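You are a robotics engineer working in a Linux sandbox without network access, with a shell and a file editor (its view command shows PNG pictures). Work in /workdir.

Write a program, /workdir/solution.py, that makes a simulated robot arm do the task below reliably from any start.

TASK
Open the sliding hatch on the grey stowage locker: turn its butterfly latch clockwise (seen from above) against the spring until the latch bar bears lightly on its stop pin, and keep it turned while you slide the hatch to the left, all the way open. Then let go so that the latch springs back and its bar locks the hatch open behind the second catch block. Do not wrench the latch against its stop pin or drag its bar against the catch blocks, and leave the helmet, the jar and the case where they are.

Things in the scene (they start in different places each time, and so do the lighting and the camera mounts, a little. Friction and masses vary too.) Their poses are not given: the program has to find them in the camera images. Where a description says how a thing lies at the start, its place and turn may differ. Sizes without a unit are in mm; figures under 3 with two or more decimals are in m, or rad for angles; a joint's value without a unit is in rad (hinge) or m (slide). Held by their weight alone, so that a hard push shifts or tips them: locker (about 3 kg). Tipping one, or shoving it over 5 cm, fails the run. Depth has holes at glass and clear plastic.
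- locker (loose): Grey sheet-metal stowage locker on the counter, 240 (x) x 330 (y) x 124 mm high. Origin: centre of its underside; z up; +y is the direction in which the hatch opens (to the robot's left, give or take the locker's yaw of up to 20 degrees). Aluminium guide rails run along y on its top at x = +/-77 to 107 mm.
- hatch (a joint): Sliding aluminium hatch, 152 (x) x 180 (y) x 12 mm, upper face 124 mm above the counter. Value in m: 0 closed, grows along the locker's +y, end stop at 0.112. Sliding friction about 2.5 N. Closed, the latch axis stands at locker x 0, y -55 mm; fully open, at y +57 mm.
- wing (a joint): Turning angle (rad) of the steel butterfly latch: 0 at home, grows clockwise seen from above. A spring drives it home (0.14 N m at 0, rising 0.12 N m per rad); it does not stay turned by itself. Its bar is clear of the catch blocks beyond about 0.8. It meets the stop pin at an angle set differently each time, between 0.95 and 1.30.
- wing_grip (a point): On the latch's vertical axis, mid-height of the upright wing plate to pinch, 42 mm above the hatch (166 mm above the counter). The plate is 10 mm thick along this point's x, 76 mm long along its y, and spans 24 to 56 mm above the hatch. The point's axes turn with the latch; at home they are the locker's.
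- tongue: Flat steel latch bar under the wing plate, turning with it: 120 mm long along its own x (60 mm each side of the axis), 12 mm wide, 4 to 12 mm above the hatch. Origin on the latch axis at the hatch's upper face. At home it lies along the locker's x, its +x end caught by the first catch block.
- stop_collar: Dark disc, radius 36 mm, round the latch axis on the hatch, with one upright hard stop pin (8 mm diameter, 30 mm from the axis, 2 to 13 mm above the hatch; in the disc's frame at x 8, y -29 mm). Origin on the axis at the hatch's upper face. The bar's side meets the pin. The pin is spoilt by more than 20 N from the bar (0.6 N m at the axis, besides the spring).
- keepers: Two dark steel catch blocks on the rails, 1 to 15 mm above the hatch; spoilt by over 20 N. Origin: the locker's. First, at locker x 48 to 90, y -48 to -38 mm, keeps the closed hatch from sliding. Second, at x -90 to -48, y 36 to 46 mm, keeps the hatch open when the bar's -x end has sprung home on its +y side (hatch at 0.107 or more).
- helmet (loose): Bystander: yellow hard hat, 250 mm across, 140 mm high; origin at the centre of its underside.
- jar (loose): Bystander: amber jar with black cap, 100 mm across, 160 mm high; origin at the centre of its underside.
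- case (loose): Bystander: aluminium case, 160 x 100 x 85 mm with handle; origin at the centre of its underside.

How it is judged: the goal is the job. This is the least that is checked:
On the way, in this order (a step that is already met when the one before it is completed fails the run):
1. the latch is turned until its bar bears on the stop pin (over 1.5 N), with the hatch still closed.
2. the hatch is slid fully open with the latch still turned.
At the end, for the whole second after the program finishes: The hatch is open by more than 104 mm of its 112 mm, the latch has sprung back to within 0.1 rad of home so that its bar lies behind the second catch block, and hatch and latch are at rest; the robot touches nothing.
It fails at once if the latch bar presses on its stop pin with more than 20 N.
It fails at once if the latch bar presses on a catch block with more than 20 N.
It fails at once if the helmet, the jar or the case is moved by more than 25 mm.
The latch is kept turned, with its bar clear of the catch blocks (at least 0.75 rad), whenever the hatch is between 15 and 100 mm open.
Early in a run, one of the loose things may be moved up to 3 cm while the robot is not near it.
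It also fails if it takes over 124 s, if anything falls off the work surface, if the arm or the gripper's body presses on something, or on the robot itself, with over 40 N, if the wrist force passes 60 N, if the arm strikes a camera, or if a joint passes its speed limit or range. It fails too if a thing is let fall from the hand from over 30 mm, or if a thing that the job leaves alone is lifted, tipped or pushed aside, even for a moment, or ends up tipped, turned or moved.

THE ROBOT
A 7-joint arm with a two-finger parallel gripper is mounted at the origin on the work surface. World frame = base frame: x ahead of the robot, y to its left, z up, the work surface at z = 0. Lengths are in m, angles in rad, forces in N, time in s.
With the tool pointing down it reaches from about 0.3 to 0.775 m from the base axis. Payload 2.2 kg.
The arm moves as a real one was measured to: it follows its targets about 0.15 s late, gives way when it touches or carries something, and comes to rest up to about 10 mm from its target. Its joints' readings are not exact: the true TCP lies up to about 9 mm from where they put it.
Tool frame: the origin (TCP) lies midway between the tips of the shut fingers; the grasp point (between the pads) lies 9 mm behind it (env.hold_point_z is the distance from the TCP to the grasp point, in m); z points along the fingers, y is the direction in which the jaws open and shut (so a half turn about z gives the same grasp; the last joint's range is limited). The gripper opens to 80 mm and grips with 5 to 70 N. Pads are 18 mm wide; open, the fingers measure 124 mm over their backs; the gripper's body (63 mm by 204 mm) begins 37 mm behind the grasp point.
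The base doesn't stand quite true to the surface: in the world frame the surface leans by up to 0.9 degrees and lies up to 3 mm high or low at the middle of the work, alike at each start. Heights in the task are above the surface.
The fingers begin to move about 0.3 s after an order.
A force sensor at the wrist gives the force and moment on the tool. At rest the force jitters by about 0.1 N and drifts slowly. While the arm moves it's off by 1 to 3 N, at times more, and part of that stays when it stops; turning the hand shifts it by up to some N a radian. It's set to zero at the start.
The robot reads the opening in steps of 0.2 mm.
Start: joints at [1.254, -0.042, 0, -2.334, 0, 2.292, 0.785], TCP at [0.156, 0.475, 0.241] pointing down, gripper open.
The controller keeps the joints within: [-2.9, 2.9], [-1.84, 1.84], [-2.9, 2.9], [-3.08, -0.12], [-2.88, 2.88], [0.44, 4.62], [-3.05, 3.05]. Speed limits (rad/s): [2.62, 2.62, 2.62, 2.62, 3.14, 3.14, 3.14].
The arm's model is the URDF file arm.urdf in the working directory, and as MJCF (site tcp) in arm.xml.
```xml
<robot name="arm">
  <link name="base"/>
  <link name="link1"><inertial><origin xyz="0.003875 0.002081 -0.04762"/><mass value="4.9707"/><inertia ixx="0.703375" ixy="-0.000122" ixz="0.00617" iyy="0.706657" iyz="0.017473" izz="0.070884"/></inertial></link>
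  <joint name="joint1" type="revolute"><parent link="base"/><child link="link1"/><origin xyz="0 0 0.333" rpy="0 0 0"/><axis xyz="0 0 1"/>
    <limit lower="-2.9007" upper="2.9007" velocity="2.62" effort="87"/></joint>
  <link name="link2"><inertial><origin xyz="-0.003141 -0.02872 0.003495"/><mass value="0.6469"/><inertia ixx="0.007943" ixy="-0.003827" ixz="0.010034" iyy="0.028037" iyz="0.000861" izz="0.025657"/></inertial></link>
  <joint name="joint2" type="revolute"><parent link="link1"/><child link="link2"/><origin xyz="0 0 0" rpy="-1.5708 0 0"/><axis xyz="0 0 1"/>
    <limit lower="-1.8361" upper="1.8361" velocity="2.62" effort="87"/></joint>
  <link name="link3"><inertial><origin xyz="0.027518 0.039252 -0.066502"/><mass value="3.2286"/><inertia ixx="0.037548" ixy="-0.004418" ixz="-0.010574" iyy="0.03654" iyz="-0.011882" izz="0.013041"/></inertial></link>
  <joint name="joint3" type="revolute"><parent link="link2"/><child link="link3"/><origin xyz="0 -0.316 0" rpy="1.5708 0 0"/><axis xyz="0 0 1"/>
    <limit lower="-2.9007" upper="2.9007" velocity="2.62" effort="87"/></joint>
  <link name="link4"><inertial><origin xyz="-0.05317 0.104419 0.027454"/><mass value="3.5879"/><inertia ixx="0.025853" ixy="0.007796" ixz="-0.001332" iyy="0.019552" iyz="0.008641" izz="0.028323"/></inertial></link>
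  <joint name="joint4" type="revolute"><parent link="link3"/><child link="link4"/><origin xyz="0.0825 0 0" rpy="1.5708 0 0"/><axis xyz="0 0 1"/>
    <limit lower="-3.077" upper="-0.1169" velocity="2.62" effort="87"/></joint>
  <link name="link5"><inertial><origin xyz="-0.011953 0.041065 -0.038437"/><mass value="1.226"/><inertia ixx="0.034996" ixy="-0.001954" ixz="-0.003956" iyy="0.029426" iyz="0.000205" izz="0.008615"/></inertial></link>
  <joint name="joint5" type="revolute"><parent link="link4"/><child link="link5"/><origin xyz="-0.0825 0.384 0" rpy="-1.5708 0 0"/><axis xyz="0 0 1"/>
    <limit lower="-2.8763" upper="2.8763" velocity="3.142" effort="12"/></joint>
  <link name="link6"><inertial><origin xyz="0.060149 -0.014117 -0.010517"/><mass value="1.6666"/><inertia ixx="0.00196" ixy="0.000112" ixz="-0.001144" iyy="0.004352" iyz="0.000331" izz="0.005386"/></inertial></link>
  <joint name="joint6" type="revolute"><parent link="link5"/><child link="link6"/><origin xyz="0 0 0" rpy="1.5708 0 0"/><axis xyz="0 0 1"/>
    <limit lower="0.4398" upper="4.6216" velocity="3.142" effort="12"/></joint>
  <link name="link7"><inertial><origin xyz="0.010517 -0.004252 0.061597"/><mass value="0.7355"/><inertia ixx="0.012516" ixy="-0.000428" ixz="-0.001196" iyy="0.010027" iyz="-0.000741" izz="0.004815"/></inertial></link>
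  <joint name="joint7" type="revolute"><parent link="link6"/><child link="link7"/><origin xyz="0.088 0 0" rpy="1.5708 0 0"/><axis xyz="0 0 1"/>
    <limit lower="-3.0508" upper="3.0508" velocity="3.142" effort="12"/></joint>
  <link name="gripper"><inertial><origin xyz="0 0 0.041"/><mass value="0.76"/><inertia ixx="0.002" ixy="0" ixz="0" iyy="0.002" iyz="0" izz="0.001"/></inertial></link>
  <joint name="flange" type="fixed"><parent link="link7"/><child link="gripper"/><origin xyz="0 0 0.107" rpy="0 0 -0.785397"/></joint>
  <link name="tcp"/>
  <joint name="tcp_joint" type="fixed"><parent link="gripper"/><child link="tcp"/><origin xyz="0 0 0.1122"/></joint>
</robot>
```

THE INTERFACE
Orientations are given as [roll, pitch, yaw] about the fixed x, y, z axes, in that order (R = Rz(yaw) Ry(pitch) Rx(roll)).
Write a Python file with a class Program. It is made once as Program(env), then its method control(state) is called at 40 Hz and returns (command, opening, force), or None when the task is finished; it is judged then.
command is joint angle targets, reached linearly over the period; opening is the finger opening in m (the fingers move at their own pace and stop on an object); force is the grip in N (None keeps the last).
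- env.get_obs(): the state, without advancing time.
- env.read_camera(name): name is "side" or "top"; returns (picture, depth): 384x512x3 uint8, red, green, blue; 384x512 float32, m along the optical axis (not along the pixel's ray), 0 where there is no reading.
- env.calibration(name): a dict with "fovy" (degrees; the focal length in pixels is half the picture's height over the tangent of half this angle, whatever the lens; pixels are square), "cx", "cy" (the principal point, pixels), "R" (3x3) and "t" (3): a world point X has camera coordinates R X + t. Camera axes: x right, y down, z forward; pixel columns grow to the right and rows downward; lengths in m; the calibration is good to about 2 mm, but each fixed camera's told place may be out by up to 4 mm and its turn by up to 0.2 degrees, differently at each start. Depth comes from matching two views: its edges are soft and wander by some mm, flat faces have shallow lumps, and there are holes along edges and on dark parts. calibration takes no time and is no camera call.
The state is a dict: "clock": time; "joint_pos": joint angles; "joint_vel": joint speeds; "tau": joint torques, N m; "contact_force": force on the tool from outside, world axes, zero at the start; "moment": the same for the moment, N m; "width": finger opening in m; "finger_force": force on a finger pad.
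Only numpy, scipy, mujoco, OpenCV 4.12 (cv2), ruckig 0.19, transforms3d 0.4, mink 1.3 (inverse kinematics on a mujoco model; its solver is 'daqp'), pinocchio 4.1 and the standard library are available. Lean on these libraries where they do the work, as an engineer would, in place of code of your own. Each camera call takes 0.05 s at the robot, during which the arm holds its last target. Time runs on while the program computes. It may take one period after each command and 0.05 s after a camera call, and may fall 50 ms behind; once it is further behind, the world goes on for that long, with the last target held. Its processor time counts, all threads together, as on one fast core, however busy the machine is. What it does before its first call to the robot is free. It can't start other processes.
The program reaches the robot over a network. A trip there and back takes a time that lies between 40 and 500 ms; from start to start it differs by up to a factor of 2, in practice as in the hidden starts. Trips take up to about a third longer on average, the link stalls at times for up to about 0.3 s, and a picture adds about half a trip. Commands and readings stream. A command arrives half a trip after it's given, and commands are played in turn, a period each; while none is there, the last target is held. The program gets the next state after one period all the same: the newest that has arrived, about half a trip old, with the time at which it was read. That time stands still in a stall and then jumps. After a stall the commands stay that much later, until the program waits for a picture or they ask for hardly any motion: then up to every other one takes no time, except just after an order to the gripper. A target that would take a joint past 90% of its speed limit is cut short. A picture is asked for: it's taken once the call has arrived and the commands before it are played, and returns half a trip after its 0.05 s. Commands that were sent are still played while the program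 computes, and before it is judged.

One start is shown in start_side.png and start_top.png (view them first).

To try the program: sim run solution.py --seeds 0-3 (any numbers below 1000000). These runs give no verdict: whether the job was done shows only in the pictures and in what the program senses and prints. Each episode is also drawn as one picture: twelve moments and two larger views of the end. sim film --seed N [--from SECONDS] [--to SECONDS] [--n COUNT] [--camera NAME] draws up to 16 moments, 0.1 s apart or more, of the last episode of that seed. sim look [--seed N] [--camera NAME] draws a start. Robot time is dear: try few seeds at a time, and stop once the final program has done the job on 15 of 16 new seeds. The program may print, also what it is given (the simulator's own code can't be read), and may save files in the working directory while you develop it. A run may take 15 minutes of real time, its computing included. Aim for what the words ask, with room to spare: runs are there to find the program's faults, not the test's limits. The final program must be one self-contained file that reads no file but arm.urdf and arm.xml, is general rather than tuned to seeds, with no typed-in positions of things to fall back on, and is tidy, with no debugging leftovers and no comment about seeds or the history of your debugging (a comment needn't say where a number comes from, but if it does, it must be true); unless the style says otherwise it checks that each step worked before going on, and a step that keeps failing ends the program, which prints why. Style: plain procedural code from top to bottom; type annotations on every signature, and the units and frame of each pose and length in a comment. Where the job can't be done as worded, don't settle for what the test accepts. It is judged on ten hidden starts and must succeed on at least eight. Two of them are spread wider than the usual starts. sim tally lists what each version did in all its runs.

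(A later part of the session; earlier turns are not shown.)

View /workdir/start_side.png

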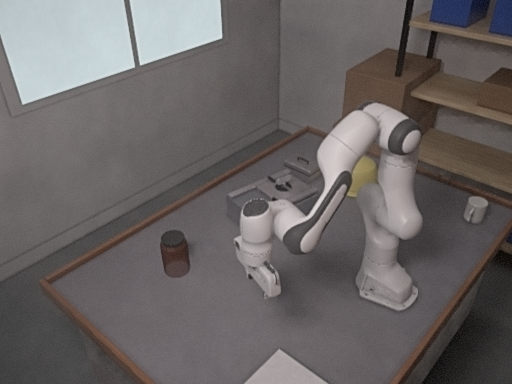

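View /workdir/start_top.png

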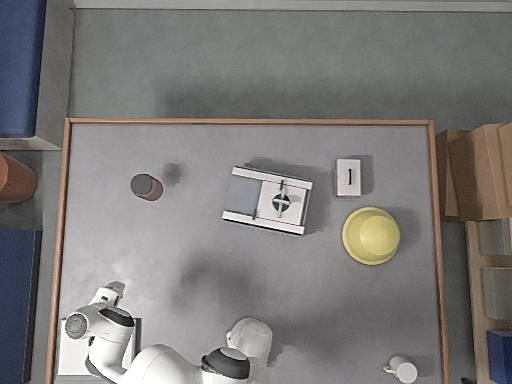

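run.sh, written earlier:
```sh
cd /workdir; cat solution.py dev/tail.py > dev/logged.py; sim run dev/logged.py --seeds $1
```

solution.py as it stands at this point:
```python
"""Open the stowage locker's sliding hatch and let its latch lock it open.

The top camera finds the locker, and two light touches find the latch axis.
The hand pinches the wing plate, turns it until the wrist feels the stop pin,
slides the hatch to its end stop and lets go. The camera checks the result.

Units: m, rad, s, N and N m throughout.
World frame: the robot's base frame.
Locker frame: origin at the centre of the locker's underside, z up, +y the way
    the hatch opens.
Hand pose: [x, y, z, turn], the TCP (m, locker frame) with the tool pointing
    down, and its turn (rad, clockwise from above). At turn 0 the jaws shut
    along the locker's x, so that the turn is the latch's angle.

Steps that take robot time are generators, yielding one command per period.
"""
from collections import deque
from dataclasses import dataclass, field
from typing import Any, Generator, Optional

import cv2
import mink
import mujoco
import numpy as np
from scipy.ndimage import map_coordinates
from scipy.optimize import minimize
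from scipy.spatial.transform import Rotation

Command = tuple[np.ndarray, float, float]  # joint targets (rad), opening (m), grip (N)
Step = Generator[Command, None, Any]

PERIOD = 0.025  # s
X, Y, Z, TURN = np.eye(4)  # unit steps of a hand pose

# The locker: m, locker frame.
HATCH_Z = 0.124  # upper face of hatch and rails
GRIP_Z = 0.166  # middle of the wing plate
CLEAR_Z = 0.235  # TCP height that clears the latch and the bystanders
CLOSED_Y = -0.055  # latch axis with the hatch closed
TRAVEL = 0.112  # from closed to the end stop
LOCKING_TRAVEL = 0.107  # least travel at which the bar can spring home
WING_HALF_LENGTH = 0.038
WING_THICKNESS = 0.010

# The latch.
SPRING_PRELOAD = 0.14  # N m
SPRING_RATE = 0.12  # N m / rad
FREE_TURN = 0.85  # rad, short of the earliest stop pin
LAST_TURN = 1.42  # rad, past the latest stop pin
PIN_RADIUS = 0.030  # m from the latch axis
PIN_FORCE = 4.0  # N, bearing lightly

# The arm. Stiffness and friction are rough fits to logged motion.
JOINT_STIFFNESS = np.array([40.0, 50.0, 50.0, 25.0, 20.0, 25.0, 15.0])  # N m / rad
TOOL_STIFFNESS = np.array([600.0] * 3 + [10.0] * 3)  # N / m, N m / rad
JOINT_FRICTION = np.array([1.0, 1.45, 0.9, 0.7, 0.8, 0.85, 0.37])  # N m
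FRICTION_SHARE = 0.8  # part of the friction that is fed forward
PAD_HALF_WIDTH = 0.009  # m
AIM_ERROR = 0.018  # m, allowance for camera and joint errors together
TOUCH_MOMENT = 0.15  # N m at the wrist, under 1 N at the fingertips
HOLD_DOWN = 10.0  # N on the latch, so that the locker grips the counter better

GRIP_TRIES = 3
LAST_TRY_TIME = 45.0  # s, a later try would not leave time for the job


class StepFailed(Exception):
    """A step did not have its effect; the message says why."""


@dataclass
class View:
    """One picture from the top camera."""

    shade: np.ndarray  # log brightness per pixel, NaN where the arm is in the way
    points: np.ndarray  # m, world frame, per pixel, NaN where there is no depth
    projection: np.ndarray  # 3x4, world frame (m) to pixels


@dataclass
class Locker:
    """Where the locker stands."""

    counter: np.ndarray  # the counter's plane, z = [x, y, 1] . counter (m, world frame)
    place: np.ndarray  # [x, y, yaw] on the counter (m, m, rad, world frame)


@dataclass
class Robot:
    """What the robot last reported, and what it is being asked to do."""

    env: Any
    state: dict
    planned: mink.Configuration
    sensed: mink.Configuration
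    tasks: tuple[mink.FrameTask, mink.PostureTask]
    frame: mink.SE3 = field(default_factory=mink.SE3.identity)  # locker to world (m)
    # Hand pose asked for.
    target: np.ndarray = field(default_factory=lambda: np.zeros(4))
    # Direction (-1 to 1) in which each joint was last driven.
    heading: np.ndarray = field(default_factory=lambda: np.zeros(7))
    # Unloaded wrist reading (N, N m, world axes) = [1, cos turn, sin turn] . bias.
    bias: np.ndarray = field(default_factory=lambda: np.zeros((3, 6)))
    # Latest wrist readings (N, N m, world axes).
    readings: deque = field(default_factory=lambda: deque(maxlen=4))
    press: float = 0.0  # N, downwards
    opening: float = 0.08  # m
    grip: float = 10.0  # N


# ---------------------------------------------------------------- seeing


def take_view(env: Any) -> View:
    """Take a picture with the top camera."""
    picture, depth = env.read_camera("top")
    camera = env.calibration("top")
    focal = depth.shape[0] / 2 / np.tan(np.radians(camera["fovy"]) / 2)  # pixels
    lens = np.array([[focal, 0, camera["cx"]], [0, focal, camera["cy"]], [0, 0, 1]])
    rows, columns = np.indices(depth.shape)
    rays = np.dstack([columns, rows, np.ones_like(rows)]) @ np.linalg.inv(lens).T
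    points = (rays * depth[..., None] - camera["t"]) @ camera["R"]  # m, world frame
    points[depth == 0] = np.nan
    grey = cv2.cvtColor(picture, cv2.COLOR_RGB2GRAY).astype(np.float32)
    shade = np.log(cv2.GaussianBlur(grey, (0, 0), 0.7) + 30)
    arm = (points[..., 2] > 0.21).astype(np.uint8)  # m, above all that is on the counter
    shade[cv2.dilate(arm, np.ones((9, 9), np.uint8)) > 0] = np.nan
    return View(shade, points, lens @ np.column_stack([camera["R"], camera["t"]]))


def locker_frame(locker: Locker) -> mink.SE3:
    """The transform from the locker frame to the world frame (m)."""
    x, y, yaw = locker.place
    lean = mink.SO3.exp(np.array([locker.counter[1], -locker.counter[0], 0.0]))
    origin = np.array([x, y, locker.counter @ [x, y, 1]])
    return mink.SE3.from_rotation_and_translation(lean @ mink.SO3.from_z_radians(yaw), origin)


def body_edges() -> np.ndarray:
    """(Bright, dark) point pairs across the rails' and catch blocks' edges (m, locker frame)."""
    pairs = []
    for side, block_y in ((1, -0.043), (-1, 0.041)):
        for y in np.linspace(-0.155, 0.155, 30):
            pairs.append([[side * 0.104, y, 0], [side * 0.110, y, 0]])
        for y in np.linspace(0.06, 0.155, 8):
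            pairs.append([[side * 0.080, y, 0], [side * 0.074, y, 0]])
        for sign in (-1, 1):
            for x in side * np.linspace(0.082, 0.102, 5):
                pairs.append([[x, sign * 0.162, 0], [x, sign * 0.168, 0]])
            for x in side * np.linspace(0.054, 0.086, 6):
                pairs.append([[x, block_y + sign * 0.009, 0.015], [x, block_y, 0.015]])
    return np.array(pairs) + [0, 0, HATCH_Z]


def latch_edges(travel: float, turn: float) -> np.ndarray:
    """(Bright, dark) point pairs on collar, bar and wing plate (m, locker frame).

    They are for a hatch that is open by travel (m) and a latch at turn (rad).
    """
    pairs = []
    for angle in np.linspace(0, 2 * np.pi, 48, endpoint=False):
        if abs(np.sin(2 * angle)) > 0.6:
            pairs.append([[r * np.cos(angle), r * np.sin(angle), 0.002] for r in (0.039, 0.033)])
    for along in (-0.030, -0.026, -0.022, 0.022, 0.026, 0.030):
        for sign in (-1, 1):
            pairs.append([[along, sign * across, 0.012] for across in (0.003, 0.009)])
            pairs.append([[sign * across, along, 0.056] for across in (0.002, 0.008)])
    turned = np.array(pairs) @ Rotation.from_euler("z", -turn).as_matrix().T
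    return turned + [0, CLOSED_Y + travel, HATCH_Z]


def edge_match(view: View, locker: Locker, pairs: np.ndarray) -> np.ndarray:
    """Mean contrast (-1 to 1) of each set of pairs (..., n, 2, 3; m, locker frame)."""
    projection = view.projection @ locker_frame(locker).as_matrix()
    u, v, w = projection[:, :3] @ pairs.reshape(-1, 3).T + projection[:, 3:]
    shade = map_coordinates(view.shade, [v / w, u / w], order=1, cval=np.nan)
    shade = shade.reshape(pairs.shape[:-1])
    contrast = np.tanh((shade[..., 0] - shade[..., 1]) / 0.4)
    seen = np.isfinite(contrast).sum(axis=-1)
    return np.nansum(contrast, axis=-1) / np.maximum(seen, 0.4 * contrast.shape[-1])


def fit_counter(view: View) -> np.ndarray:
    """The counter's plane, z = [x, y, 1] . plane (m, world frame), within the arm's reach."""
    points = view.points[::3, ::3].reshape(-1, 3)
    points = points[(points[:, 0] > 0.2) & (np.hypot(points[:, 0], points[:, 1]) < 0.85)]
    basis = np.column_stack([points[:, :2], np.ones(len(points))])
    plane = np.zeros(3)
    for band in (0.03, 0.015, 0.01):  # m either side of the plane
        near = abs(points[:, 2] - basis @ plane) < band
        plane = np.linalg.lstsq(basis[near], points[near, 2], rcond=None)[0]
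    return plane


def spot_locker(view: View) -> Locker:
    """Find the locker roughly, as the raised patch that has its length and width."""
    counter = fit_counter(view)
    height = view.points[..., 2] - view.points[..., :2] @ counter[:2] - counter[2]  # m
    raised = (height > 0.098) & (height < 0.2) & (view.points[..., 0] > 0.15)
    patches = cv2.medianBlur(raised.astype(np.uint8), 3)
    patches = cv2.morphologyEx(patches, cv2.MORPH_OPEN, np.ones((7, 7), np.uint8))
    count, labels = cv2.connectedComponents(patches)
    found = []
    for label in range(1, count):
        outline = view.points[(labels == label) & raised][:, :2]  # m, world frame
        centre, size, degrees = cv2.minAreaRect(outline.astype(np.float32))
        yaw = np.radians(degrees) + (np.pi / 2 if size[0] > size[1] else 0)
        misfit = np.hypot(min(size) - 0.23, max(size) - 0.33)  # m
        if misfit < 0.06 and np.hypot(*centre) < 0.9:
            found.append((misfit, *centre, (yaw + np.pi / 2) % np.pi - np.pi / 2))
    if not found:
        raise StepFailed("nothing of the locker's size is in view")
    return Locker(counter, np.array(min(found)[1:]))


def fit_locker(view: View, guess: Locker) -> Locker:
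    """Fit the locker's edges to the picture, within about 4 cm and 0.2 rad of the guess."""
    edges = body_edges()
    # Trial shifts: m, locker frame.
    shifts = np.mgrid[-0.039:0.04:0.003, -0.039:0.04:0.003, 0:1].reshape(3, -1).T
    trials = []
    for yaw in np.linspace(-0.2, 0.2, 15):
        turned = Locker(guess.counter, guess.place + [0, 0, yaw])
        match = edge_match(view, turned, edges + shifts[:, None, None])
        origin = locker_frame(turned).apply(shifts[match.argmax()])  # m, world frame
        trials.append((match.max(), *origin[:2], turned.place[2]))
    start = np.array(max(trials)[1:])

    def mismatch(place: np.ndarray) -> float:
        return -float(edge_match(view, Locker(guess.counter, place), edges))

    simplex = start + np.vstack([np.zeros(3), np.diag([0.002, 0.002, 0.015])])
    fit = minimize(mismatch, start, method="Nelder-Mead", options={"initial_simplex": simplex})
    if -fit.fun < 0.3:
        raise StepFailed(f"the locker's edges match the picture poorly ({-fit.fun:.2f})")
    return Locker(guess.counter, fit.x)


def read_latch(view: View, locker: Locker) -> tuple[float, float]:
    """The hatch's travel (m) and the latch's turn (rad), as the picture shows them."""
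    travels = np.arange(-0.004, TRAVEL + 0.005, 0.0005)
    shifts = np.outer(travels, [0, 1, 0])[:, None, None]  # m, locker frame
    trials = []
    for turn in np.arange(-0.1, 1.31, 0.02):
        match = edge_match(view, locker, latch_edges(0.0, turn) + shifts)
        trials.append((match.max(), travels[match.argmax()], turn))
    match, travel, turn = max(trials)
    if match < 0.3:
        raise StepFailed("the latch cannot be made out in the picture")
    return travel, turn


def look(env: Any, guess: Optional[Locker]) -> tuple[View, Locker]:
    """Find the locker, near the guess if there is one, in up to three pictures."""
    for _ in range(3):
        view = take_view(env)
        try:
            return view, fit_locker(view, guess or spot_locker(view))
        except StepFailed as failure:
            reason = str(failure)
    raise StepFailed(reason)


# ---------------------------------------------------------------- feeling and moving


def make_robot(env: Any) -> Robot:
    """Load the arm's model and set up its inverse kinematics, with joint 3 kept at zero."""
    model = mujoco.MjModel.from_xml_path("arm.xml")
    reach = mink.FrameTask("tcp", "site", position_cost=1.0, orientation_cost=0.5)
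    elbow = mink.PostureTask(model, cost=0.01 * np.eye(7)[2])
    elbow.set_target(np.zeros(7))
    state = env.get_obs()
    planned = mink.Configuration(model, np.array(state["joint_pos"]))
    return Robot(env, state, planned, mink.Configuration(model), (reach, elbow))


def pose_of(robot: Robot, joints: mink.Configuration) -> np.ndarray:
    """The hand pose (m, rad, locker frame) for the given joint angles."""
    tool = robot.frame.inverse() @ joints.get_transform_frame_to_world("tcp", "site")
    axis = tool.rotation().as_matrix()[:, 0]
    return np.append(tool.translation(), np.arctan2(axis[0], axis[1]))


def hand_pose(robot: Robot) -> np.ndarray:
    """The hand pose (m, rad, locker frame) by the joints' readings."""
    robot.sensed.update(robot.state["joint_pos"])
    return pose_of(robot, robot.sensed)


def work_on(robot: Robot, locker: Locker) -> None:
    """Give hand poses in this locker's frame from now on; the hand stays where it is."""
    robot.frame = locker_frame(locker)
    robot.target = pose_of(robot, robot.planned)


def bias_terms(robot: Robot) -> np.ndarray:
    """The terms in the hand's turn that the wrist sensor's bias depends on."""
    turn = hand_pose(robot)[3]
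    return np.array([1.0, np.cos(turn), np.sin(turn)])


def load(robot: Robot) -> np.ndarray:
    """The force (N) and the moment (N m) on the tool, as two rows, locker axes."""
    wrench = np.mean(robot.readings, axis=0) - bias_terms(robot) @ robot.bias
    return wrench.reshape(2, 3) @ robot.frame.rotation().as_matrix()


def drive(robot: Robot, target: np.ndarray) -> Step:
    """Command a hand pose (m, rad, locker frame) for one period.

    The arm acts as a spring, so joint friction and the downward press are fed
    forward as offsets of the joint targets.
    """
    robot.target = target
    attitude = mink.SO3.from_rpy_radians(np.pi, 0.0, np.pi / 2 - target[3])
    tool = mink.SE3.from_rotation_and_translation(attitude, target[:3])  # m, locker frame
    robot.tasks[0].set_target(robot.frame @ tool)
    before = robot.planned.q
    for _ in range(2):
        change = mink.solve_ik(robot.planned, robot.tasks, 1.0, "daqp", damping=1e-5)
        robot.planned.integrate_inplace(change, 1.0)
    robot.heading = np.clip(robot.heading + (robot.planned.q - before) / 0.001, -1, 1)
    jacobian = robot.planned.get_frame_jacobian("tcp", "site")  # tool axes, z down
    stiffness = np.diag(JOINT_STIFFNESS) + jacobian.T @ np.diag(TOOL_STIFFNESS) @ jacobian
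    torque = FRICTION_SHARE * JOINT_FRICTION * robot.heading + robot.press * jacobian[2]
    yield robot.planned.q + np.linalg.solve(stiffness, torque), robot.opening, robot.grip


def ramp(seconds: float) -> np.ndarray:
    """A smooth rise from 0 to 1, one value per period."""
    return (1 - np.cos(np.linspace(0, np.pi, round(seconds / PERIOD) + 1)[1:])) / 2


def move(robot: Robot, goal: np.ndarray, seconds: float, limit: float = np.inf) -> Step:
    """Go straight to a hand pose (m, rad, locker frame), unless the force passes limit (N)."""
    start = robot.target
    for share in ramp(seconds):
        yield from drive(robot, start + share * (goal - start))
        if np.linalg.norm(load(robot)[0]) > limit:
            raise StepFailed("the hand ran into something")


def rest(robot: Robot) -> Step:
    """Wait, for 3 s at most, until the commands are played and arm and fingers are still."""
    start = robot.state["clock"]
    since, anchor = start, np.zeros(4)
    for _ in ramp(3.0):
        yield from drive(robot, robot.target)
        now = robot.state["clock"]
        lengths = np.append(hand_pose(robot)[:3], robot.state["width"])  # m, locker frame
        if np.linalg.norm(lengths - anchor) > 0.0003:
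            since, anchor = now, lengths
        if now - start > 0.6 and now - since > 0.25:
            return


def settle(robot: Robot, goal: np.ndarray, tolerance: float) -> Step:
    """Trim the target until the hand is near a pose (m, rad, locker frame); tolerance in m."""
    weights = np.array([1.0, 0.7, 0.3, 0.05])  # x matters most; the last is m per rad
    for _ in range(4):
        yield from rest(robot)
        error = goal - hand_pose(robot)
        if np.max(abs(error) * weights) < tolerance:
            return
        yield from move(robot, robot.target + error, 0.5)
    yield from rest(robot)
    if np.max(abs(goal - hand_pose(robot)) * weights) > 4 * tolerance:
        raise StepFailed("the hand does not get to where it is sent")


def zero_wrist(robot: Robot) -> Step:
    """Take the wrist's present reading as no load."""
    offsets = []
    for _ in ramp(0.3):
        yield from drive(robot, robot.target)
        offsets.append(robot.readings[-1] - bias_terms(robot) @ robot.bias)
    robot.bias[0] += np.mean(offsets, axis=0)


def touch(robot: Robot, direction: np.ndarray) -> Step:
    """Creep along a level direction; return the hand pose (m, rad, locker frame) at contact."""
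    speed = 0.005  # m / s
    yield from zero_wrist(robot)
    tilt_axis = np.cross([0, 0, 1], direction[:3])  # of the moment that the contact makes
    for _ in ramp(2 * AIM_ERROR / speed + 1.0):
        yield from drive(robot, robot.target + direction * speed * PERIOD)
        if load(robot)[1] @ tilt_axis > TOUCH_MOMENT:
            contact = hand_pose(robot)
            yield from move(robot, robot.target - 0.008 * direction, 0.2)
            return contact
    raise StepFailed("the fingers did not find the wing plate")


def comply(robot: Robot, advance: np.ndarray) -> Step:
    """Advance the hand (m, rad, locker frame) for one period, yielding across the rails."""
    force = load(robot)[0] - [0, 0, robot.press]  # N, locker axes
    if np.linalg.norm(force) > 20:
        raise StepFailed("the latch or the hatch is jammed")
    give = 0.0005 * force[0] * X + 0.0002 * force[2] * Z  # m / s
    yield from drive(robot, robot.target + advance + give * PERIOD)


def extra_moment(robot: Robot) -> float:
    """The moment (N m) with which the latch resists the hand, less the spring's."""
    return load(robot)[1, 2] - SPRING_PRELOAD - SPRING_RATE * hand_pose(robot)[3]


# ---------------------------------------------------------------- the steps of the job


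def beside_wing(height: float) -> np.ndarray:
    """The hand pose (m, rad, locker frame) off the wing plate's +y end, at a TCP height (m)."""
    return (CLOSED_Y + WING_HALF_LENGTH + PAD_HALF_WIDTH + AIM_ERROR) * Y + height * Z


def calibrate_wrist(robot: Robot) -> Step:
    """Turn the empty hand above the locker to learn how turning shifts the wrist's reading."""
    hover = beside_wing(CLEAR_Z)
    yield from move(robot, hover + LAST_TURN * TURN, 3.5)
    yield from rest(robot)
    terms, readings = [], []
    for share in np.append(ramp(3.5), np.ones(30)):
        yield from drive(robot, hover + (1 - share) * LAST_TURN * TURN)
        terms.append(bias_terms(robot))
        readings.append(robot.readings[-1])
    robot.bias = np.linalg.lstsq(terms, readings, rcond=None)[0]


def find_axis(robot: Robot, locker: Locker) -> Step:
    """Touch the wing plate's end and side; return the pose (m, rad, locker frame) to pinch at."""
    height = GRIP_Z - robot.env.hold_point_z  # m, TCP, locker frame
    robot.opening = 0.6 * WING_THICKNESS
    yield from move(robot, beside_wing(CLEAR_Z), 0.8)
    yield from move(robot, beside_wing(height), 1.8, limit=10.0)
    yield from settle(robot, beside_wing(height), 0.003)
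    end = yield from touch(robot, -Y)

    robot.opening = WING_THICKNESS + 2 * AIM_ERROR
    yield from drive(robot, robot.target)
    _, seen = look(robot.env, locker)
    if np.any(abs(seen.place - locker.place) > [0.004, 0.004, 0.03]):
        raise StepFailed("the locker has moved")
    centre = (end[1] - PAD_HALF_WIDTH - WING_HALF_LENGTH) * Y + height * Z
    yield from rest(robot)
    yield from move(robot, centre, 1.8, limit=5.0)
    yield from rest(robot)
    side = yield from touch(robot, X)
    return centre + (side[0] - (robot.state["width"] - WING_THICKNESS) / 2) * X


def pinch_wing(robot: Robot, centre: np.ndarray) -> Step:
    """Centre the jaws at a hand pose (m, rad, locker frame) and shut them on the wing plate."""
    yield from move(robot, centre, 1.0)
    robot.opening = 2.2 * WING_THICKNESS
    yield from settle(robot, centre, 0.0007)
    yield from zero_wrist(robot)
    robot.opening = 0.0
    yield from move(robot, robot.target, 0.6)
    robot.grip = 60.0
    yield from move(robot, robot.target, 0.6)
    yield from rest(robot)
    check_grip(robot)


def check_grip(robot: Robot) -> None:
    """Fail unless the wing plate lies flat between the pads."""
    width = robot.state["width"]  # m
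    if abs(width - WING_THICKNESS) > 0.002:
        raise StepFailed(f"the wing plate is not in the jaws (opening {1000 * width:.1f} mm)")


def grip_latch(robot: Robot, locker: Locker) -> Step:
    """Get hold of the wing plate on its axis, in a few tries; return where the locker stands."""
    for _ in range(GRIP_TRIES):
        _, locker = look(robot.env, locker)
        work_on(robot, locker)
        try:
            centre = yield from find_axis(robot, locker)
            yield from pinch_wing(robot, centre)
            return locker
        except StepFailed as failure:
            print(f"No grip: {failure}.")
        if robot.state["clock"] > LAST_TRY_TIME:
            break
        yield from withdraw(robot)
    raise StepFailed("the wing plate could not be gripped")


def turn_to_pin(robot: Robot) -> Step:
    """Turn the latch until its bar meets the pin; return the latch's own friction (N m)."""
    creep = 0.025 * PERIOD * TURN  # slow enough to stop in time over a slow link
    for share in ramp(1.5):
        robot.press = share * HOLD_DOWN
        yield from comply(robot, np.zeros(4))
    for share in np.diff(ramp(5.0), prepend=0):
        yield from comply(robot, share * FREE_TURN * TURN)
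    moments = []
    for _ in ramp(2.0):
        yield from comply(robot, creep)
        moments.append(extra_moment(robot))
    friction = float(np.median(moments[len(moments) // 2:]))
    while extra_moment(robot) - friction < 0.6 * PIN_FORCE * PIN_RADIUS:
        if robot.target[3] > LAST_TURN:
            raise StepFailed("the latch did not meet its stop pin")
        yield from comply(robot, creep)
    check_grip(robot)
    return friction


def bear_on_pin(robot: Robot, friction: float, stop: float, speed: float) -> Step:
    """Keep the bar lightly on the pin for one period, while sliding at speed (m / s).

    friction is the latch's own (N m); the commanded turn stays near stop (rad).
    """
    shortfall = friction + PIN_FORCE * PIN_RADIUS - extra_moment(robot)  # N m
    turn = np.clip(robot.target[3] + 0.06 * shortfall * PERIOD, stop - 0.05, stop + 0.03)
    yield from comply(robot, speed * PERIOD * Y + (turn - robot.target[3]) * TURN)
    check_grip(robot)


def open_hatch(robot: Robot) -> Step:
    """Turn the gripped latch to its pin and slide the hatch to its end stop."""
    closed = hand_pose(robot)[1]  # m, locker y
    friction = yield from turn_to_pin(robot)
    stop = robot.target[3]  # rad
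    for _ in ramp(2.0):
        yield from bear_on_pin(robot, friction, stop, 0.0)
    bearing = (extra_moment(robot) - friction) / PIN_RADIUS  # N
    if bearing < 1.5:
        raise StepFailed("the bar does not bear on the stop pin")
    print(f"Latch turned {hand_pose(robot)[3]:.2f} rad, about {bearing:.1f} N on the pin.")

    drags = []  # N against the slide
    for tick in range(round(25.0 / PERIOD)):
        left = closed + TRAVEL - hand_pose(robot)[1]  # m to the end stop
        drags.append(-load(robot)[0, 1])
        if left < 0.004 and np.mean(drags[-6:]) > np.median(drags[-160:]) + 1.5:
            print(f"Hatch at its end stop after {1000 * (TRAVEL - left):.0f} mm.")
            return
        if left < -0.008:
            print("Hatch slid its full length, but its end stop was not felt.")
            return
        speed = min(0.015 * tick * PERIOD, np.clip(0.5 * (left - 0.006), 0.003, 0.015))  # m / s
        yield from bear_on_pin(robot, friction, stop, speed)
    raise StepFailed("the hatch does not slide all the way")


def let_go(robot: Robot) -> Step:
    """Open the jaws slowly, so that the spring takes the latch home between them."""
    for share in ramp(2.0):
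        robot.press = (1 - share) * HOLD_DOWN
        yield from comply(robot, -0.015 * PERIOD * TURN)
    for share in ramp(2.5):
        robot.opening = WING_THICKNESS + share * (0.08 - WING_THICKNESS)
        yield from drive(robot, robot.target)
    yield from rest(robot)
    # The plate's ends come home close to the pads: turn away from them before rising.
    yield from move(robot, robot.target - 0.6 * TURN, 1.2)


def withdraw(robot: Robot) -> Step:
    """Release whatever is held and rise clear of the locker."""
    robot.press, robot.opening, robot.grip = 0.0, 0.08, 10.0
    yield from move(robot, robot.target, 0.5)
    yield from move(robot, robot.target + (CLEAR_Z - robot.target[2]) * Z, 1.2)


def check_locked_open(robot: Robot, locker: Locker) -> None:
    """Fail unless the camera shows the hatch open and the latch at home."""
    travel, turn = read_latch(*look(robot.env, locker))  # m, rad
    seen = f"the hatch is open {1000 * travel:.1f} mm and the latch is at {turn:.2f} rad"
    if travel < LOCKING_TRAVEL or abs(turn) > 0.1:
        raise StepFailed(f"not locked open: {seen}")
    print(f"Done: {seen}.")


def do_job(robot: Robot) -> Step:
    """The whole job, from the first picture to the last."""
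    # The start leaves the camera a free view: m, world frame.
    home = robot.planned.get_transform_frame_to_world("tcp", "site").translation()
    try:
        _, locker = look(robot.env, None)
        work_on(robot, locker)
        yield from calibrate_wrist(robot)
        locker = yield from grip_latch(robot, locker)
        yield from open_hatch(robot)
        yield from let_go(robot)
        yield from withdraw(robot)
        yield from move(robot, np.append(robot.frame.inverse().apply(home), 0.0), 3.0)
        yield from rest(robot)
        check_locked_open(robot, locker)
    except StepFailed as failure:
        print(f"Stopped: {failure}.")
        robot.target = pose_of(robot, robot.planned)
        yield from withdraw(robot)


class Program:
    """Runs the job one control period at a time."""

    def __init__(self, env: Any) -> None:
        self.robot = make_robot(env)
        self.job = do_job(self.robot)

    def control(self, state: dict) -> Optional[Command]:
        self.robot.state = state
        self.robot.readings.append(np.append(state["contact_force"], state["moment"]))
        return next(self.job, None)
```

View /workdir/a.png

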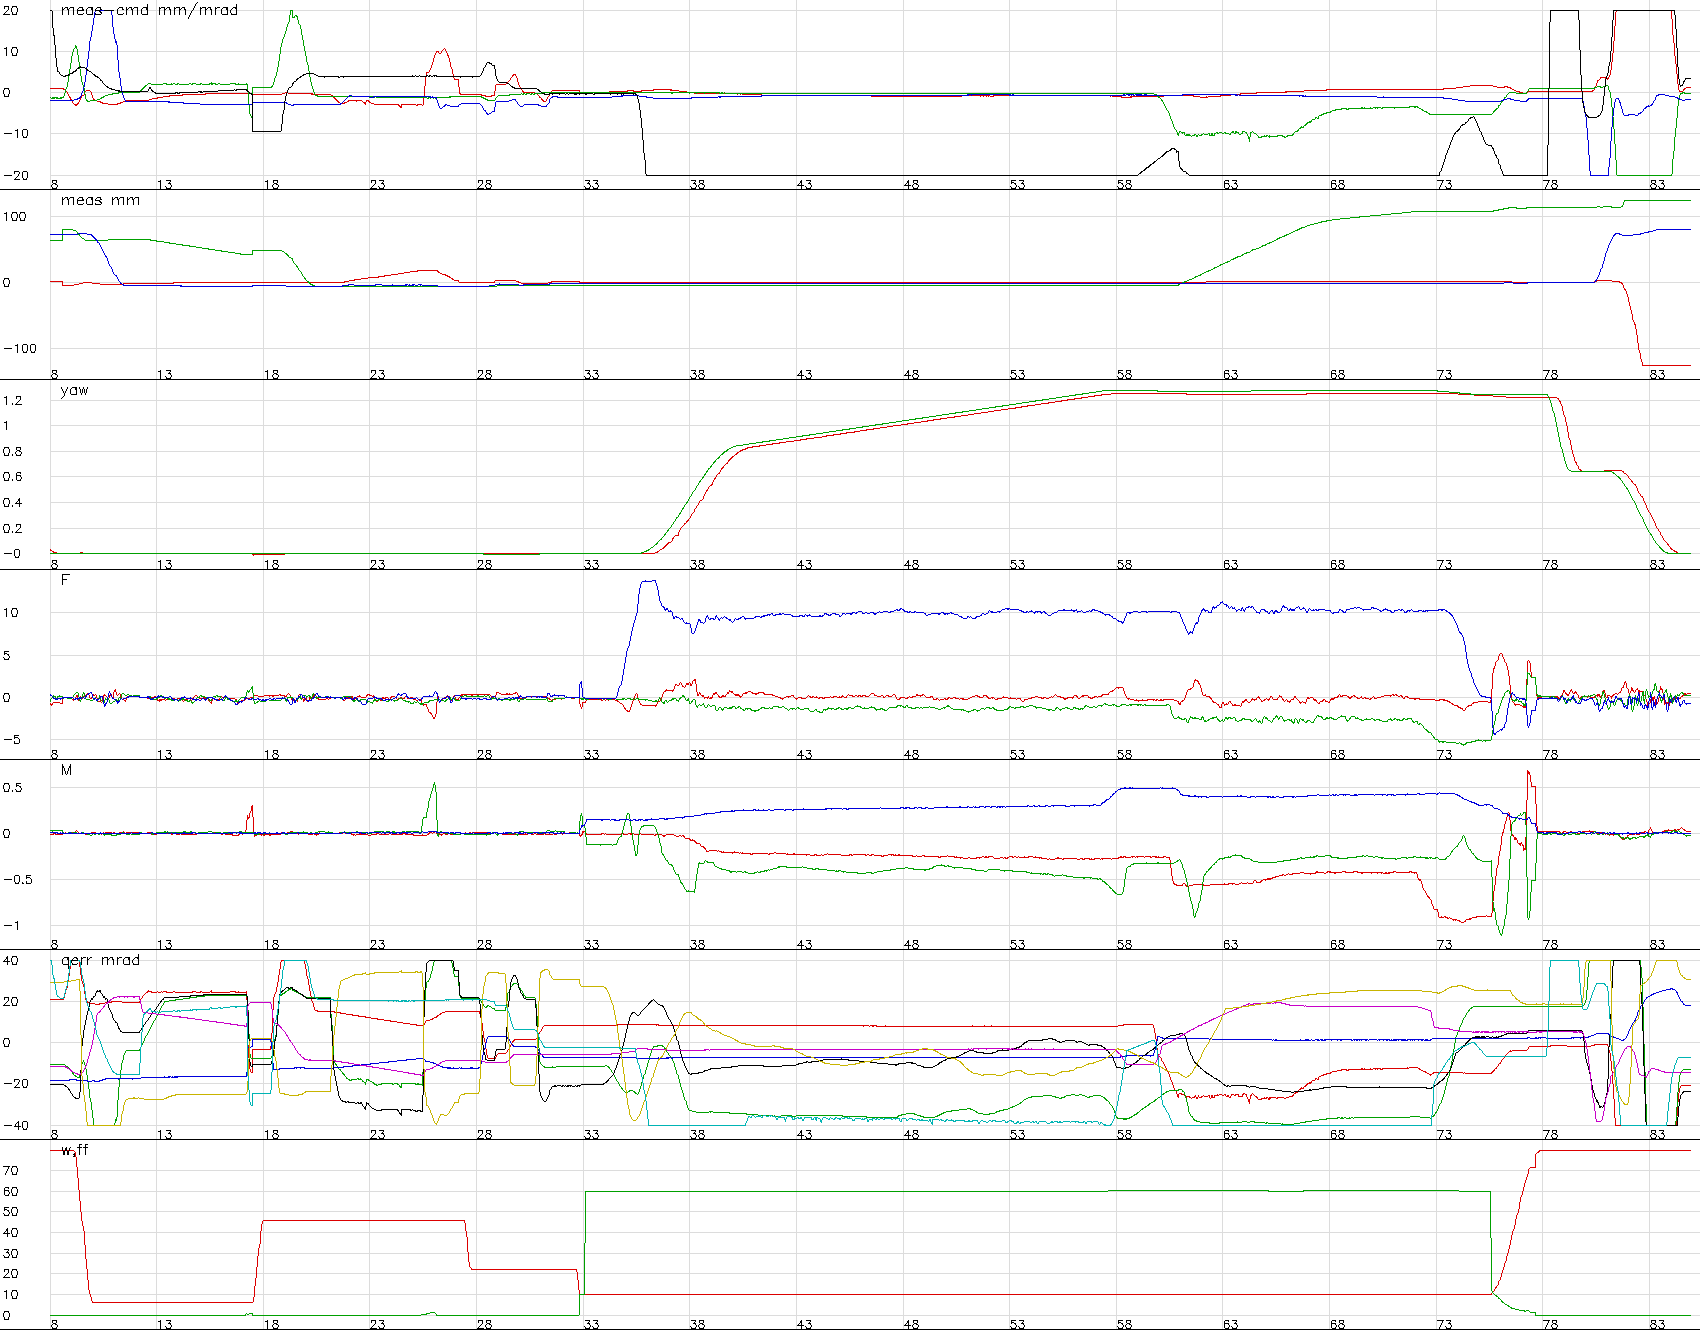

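```bash
cd /workdir; cat > dev/rel.py <<'E'
import pickle,numpy as np,sys
np.set_printoptions(precision=2,suppress=True,linewidth=220)
L=pickle.load(open(sys.argv[1],'rb'))
for l in [l for l in L if l['tag']=='let_go'][::6]:
    print(round(l['clock'],2),round(l['m'][3],3),l['m'][:3]*1000,(l['p']-l['m'])*1000,l['F'],l['M'],round(l['width'],4),round(l['finger_force'],1))
E
python dev/rel.py data/r_379171.pkl
cat > dev/idn2.py <<'E'
import pickle,sys,numpy as np,mujoco
np.set_printoptions(precision=2,suppress=True,linewidth=200)
L=pickle.load(open('data/exp.pkl','rb'))+pickle.load(open('data/r_379171.pkl','rb'))[200:-250];A=lambda k:np.array([l[k] for l in L])
m=mujoco.MjModel.from_xml_path('arm.xml');d=mujoco.MjData(m)
q,qc,tau,v=A('joint_pos'),A('q'),A('tau'),A('joint_vel')
for back in (0,.1122,.2192):
  X=[];Y=[]
  for i in range(40,len(L)):
    if abs(qc[i-24:i]-qc[i]).max()<6e-4 and abs(v[i]).max()<.006:
        d.qpos[:]=q[i];mujoco.mj_forward(m,d);J=np.zeros((6,7));mujoco.mj_jac(m,d,J[:3],J[3:],d.site_xpos[0]-back*d.site_xmat[0].reshape(3,3)[:,2],8)
        e=qc[i]-q[i];X.append(np.c_[np.diag(e),J[:3].T@J[:3]@e,J[3:].T@J[3:]@e,np.eye(7)]);Y.append(tau[i]-d.qfrc_bias)
  X=np.vstack(X);Y=np.hstack(Y);k=np.linalg.lstsq(X,Y,rcond=None)[0];print(back,k,(X@k-Y).reshape(-1,7).std(0))
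E
python dev/idn2.py
```

View /workdir/pics/film_8_0.png

```text
74.19 1.25 [  1.39  52.69 158.54] [-0.75  5.36  1.2  25.76] [-0.28 -4.24 10.28] [-0.73 -0.27  0.43] 0.0097 60.1
74.38 1.25 [  1.38  52.71 158.53] [-0.77  5.34  1.21 23.42] [-0.3  -4.88 10.23] [-0.83 -0.27  0.43] 0.0097 60.1
74.52 1.25 [  1.39  52.7  158.54] [-0.8   5.35  1.23 21.08] [-0.33 -5.02 10.31] [-0.84 -0.27  0.43] 0.0097 60.1
74.67 1.25 [  1.37  52.7  158.51] [-0.81  5.35  1.3  18.94] [-0.25 -5.27 10.36] [-0.91 -0.29  0.43] 0.0097 60.1
74.82 1.25 [  1.4   52.73 158.54] [-0.86  5.32  1.34 16.67] [-0.31 -5.27 10.35] [-0.91 -0.28  0.43] 0.0097 60.1
75.0 1.25 [  1.38  52.74 158.55] [-0.87  5.31  1.42 14.52] [-0.4  -5.33 10.15] [-0.92 -0.26  0.44] 0.0097 60.1
75.14 1.25 [  1.42  52.72 158.56] [-0.95  5.33  1.52 12.3 ] [-0.65 -5.33  9.86] [-0.92 -0.23  0.43] 0.0097 60.1
75.29 1.25 [  1.42  52.73 158.55] [-1.    5.32  1.67 10.41] [-0.87 -5.38  9.33] [-0.94 -0.17  0.43] 0.0097 60.1
75.45 1.248 [  1.46  52.76 158.62] [-1.12  5.29  1.76  9.42] [-0.99 -5.42  8.51] [-0.94 -0.14  0.42] 0.0097 60.1
75.58 1.247 [  1.5   52.74 158.65] [-1.24  5.31  1.89  8.38] [-1.22 -5.4   7.63] [-0.96 -0.09  0.4 ] 0.0097 60.0
75.73 1.246 [  1.52  52.75 158.68] [-1.37  5.3   2.03  7.67] [-1.5  -5.63  7.11] [-0.97 -0.03  0.38] 0.0097 60.0
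75.9 1.244 [  1.54  52.76 158.74] [-1.48  5.29  2.12  7.16] [-1.15 -5.38  4.76] [-0.94 -0.12  0.36] 0.0097 60.0
76.03 1.242 [  1.55  52.76 158.78] [-1.57  5.29  2.18  6.3 ] [-0.96 -5.33  3.31] [-0.93 -0.18  0.35] 0.0097 60.0
76.2 1.241 [  1.56  52.74 158.81] [-1.64  5.31  2.23  5.77] [-0.68 -5.26  2.12] [-0.92 -0.23  0.34] 0.0097 60.0
76.34 1.239 [  1.56  52.77 158.83] [-1.66  5.28  2.22  7.  ] [-0.6  -5.08  1.13] [-0.91 -0.26  0.32] 0.0097 60.0
76.49 1.237 [  1.56  52.79 158.84] [-1.65  5.26  2.2   8.82] [-0.46 -5.06  0.47] [-0.9  -0.29  0.31] 0.0097 60.0
76.63 1.235 [  1.57  52.75 158.84] [-1.66  5.3   2.2  10.64] [-0.47 -5.2   0.11] [-0.9  -0.31  0.31] 0.0097 60.0
76.8 1.234 [  1.57  52.75 158.85] [-1.66  5.3   2.19 12.37] [-0.51 -5.16  0.03] [-0.9  -0.31  0.31] 0.0097 60.0
76.95 1.233 [  1.58  52.77 158.86] [-1.68  5.28  2.19 12.84] [-0.56 -5.11 -0.05] [-0.9  -0.31  0.31] 0.0097 60.0
77.1 1.233 [  1.53  52.99 158.86] [-1.62  5.06  2.19 13.33] [ 1.55 -4.43 -2.15] [-0.83 -0.54  0.3 ] 0.011 11.1
77.24 1.231 [  1.32  53.79 158.83] [-1.41  4.26  2.22 14.97] [ 3.74 -2.65 -4.33] [-0.55 -0.87  0.27] 0.0128 9.6
77.4 1.229 [  1.12  54.87 158.9 ] [-1.22  3.18  2.15 17.14] [ 4.83 -1.57 -4.02] [-0.27 -1.05  0.26] 0.0159 8.1
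77.54 1.227 [  1.16  55.76 159.1 ] [-1.25  2.29  1.95 18.9 ] [ 5.18 -0.4  -3.85] [-0.06 -1.1   0.23] 0.0199 6.6
77.68 1.225 [  1.24  56.72 159.34] [-1.34  1.33  1.71 20.82] [ 4.31  0.41 -3.3 ] [ 0.09 -0.96  0.22] 0.0244 5.4
77.84 1.223 [  1.21  57.76 159.51] [-1.31  0.29  1.54 22.91] [ 3.04  0.84 -1.1 ] [ 0.22 -0.61  0.21] 0.0304 4.4
78.0 1.223 [  0.85  58.05 159.38] [-0.95  0.    1.66 23.54] [ 0.09 -0.11  0.37] [0.01 0.02 0.18] 0.0368 3.5
78.14 1.222 [  0.4   57.97 159.2 ] [-0.5   0.08  1.85 23.68] [-0.81 -0.41  0.18] [-0.07  0.14  0.17] 0.0431 2.9
78.27 1.222 [  0.16  57.87 159.1 ] [-0.25  0.18  1.95 23.56] [-0.82 -0.27  0.03] [-0.09  0.18  0.17] 0.0484 2.6
78.45 1.222 [ -0.15  57.81 158.98] [ 0.06  0.24  2.07 23.63] [-0.96 -0.54 -0.11] [-0.13  0.21  0.16] 0.0563 2.2
78.6 1.222 [ -0.31  57.76 158.89] [ 0.21  0.29  2.15 23.6 ] [-1.1  -0.9  -0.18] [-0.18  0.22  0.15] 0.0623 2.0
78.72 1.222 [ -0.04  58.19 159.18] [-0.05 -0.14  1.87 24.3 ] [ 2.86  1.85 -2.45] [ 0.47 -0.62  0.15] 0.0669 2.2
78.88 1.22 [  0.17  59.   159.5 ] [-0.27 -0.95  1.54 25.87] [ 3.31  2.49 -2.35] [ 0.58 -0.69  0.13] 0.0716 1.2
78.88 1.22 [  0.17  59.   159.5 ] [-0.27 -0.95  1.54 25.87] [ 2.38  2.33 -1.49] [ 0.51 -0.51  0.11] 0.0716 1.2
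79.19 1.22 [  0.19  59.02 159.53] [-0.29 -0.97  1.52 25.81] [ 0.54  0.7  -0.5 ] [ 0.14 -0.13  0.04] 0.0782 0.0
79.33 1.22 [  0.19  59.02 159.52] [-0.28 -0.97  1.53 25.88] [ 0.01  0.17 -0.15] [ 0.02 -0.    0.01] 0.0797 0.0
79.46 1.22 [  0.17  59.06 159.52] [-0.27 -1.01  1.53 25.94] [ 0.09  0.09 -0.15] [ 0.02 -0.01  0.  ] 0.0799 0.0
79.65 1.22 [  0.17  59.05 159.53] [-0.27 -1.    1.52 23.32] [ 0.09  0.1  -0.14] [ 0.02 -0.01  0.  ] 0.0799 0.0
79.75 1.22 [  0.18  59.05 159.52] [ -0.27  -1.     1.52 -14.26] [ 0.09  0.02 -0.1 ] [ 0.02 -0.    0.01] 0.0799 0.0
79.95 1.22 [  0.16  59.04 159.5 ] [ -0.26  -0.99   1.54 -91.47] [ 0.12  0.06 -0.08] [ 0.01 -0.01  0.01] 0.0799 0.0
80.1 1.22 [  0.17  59.04 159.52] [  -0.26   -0.99    1.52 -196.32] [ 0.12 -0.02 -0.13] [ 0.02 -0.    0.01] 0.0799 0.0
80.22 1.201 [  0.17  59.04 159.51] [  -0.26   -0.99    1.54 -293.64] [-0.16 -0.21 -0.41] [ 0.01 -0.   -0.02] 0.0799 0.0
80.39 1.128 [  0.18  59.04 159.52] [  -0.27   -0.99    1.52 -331.93] [0.48 0.27 0.12] [ 0.01 -0.02 -0.01] 0.0799 0.0
80.53 1.043 [  0.17  59.01 159.52] [  -0.27   -0.96    1.53 -334.56] [ 0.44 -0.71 -0.17] [ 0.01 -0.01 -0.  ] 0.0799 0.0
80.7 0.913 [  0.17  59.03 159.53] [  -0.27   -0.98    1.52 -256.94] [ 0.23 -0.3  -0.33] [ 0.   -0.01  0.  ] 0.0799 0.0
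0 [ 46.4   59.47  47.8   33.31  34.01  23.62  16.6  524.27   6.57   0.36  -0.16   0.32  -0.17  -0.04  -0.08  -0.02] [0.18 0.11 0.18 0.28 0.09 0.16 0.05]
0.1122 [ 41.01  30.04  48.86  24.4   34.56  25.36  10.   750.11  14.96   0.28  -0.12   0.27  -0.16  -0.05  -0.04   0.  ] [0.03 0.05 0.03 0.04 0.03 0.04 0.02]
0.2192 [ 46.58  14.83  46.8   33.99  31.8   20.4    9.16 679.16  16.02   0.16  -0.17   0.12  -0.04  -0.08   0.05   0.  ] [0.17 0.15 0.18 0.26 0.08 0.26 0.02]
```

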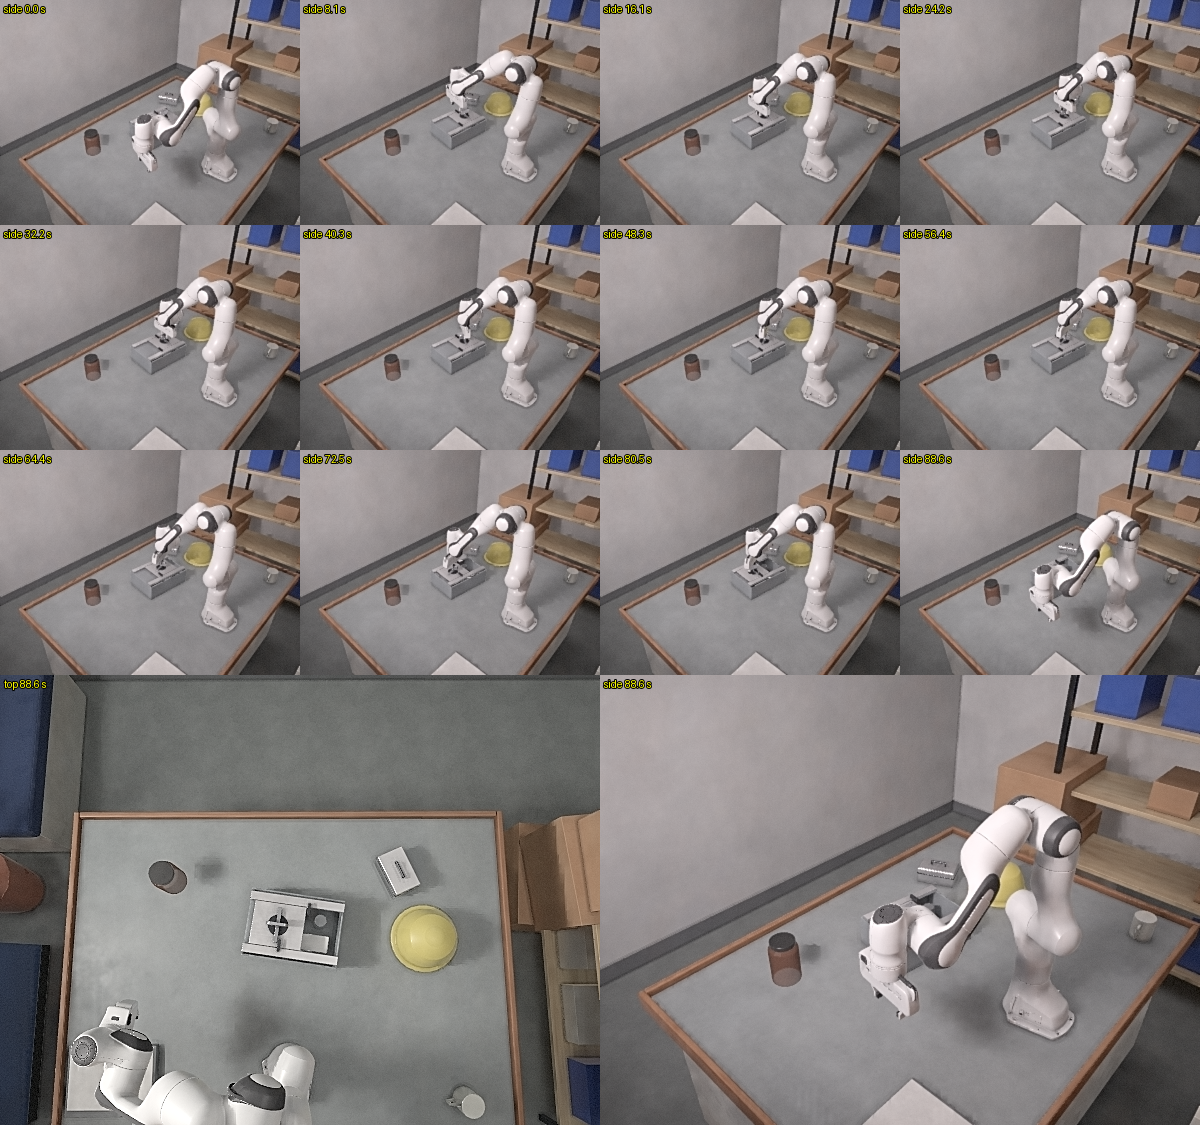

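```bash
cd /workdir; python - <<'E'
s=open('solution.py').read()
def rep(a,b):
    global s
    assert s.count(a)==1,a
    s=s.replace(a,b)
rep('are rough fits to logged motion','are rounded fits to logged motion')
rep('[40.0, 50.0, 50.0, 25.0, 20.0, 25.0, 15.0]','[40.0, 30.0, 50.0, 25.0, 35.0, 25.0, 10.0]')
rep('TOOL_STIFFNESS = np.array([600.0] * 3 + [10.0] * 3)','FLANGE_STIFFNESS = np.array([750.0] * 3 + [15.0] * 3)')
rep('np.diag(TOOL_STIFFNESS)','np.diag(FLANGE_STIFFNESS)')
rep('get_frame_jacobian("tcp", "site")  # tool axes, z down','get_frame_jacobian("gripper", "body")  # flange axes, z down')
rep('LAST_TRY_TIME = 45.0','LAST_TRY_TIME = 40.0')
a=s.index('def let_go');b=s.index('def withdraw')
s=s[:a]+'''def let_go(robot: Robot) -> Step:
    """Unload the latch, then open the jaws slowly, so that it springs home between them."""
    # What presses the hatch on its end stop and the bar on its pin: m, rad, locker frame.
    preload = (robot.target[1] - hand_pose(robot)[1] - 0.001) * Y + 0.015 * TURN
    for share in np.diff(ramp(1.0), prepend=0):
        yield from comply(robot, -share * preload)
    for share in ramp(1.5):
        robot.press = (1 - share) * HOLD_DOWN
        yield from comply(robot, np.zeros(4))
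    # The last pad to leave the plate drags the hatch with it. Backing off a
    # little towards the end makes that the pad on the open side.
    held = robot.target
    for share in ramp(3.0):
        robot.opening = WING_THICKNESS + share * (0.08 - WING_THICKNESS)
        yield from drive(robot, held - np.interp(share, [0.55, 0.9], [0.0, 0.004]) * Y)
    yield from rest(robot)
    # The plate's ends come home close to the pads: turn away from them before rising.
    yield from move(robot, robot.target - 0.6 * TURN, 1.5)


'''+s[b:]
open('solution.py','w').write(s)
E
cat > dev/off.py <<'E'
import sys,glob,pickle,time; sys.path.insert(0,'.')
from solution import *
class E:
    def __init__(s,d): s.d=d
    def read_camera(s,n): return s.d['top'][0]
    def calibration(s,n): return s.d['caltop']
for f in sorted(glob.glob('data/g_*')):
    t=time.time(); v,l=look(E(pickle.load(open(f,'rb'))),None); print(l.place,time.time()-t,read_latch(v,l))
E
python dev/off.py; sh dev/run.sh 1-4
```

```text
[0.49999702 0.094937   0.71025132] 0.19215679168701172 (np.float64(0.0005000000000000004), np.float64(-0.01999999999999999))
[ 0.63132807 -0.10433186 -0.1487356 ] 0.15891098976135254 (np.float64(0.001), np.float64(1.3877787807814457e-17))
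[ 0.5897325  -0.00151527 -0.29788882] 0.19483613967895508 (np.float64(0.001), np.float64(0.04000000000000001))
[ 0.52664552  0.15202923 -0.32586642] 0.18217945098876953 (np.float64(0.0005000000000000004), np.float64(1.3877787807814457e-17))
[ 0.47998968 -0.00343137 -0.15170192] 0.22887969017028809 (np.float64(0.0005000000000000004), np.float64(1.3877787807814457e-17))
[0.54178472 0.05403594 0.10670411] 0.18785643577575684 (np.float64(0.0005000000000000004), np.float64(1.3877787807814457e-17))
seed 1: ran (68.71 s, 0.67 s of it while the program computed)
  peaks (forces smoothed over 0.04 s; joint_speed as a share of its limit): {'wrist_N': 7.35, 'joint_speed': 0.2}
  printed:
      look [0.5    0.0949 0.7103] 0.74 d [0. 0. 0.]
      look [0.5231 0.0854 0.709 ] 0.73 d [23.1 -9.6 -1.3]
      look [0.523  0.0855 0.7108] 0.7 d [-0.1  0.2  1.8]
    No grip: the wing plate is not in the jaws (opening 14.9 mm).
      look [0.5195 0.0824 0.6946] 0.61 d [ -3.5  -3.1 -16.2]
      look [0.5203 0.0822 0.7014] 0.69 d [ 0.9 -0.2  6.8]
    No grip: the wing plate is not in the jaws (opening 14.9 mm).
    Stopped: the wing plate could not be gripped.
      log 159093
seed 2: ran (83.63 s, 0.65 s of it while the program computed)
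  peaks (forces smoothed over 0.04 s; joint_speed as a share of its limit): {'wrist_N': 16.65, 'joint_speed': 0.23}
  printed:
      look [0.5418 0.054  0.1067] 0.73 d [0. 0. 0.]
      look [0.5564 0.0652 0.1082] 0.7 d [14.6 11.2  1.5]
      look [0.5564 0.0647 0.1088] 0.66 d [ 0.1 -0.5  0.5]
      centre [ -2.6 -60.2 157.2   0. ] held [-0.  -0.3 -0.2 -3.7] F [ 4.  -0.8 -4.4] t 32.075
    Latch turned 1.18 rad, about 6.0 N on the pin.
    Hatch at its end stop after 113 mm.
      look [0.5561 0.0642 0.1108] 0.66 d [-0.3 -0.6  2.1]
    Done: the hatch is open 107.0 mm and the latch is at 0.04 rad.
      peak extra Nm 0.19 F range [-6.  -4.3 -4.4] [ 4.   1.2 15.3] y in turn 0.2
      log 509203
seed 3: ran (77.73 s, 0.68 s of it while the program computed)
  peaks (forces smoothed over 0.04 s; joint_speed as a share of its limit): {'wrist_N': 13.19, 'joint_speed': 0.32}
  printed:
      look [ 0.6313 -0.1043 -0.1487] 0.68 d [0. 0. 0.]
      look [ 0.6524 -0.1117 -0.1469] 0.6 d [21.1 -7.3  1.8]
      look [ 0.6527 -0.11   -0.1478] 0.55 d [ 0.3  1.6 -0.9]
      centre [  1.8 -58.1 157.2   0. ] held [-0.1 -0.5 -0.  -1.6] F [ 3.6 -0.5 -3. ] t 32.9417
    Latch turned 1.00 rad, about 6.3 N on the pin.
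    Hatch at its end stop after 113 mm.
      look [ 0.6518 -0.1121 -0.1448] 0.6 d [-0.9 -2.1  3. ]
    Done: the hatch is open 107.5 mm and the latch is at 0.06 rad.
      peak extra Nm 0.20 F range [-3.3 -4.5 -3. ] [ 3.7  0.7 12.5] y in turn 0.2
      log 274592
seed 4: ran (116.42 s, 1.1 s of it while the program computed)
  peaks (forces smoothed over 0.04 s; joint_speed as a share of its limit): {'wrist_N': 9.34, 'joint_speed': 0.27}
  printed:
      look [ 0.5897 -0.0015 -0.2979] 0.7 d [0. 0. 0.]
      look [ 0.6075 -0.01   -0.2997] 0.69 d [17.8 -8.5 -1.8]
      look [ 0.608  -0.0089 -0.2994] 0.57 d [0.5 1.1 0.3]
    No grip: the hand does not get to where it is sent.
      look [ 0.6076 -0.0087 -0.3023] 0.57 d [-0.4  0.3 -2.9]
      look [ 0.6078 -0.0081 -0.301 ] 0.57 d [0.2 0.6 1.3]
      centre [  3.9 -56.4 157.2   0. ] held [-1.8  0.1  0.9  0.3] F [-0.1  0.3  0.3] t 64.275
    Latch turned 1.19 rad, about 6.7 N on the pin.
    Hatch at its end stop after 113 mm.
      look [ 0.6012 -0.0046 -0.3267] 0.64 d [ -6.6   3.5 -25.6]
    Done: the hatch is open 110.0 mm and the latch is at 0.00 rad.
      peak extra Nm 0.21 F range [-3.8 -4.7  0.2] [ 1.4  0.7 13.9] y in turn -0.1
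      log 298934
seed 1 drawn, picture: /workdir/pics/film_12_1.png
seed 2 drawn, picture: /workdir/pics/film_12_2.png
seed 3 drawn, picture: /workdir/pics/film_12_3.png
seed 4 drawn, picture: /workdir/pics/film_12_4.png
4 run
```

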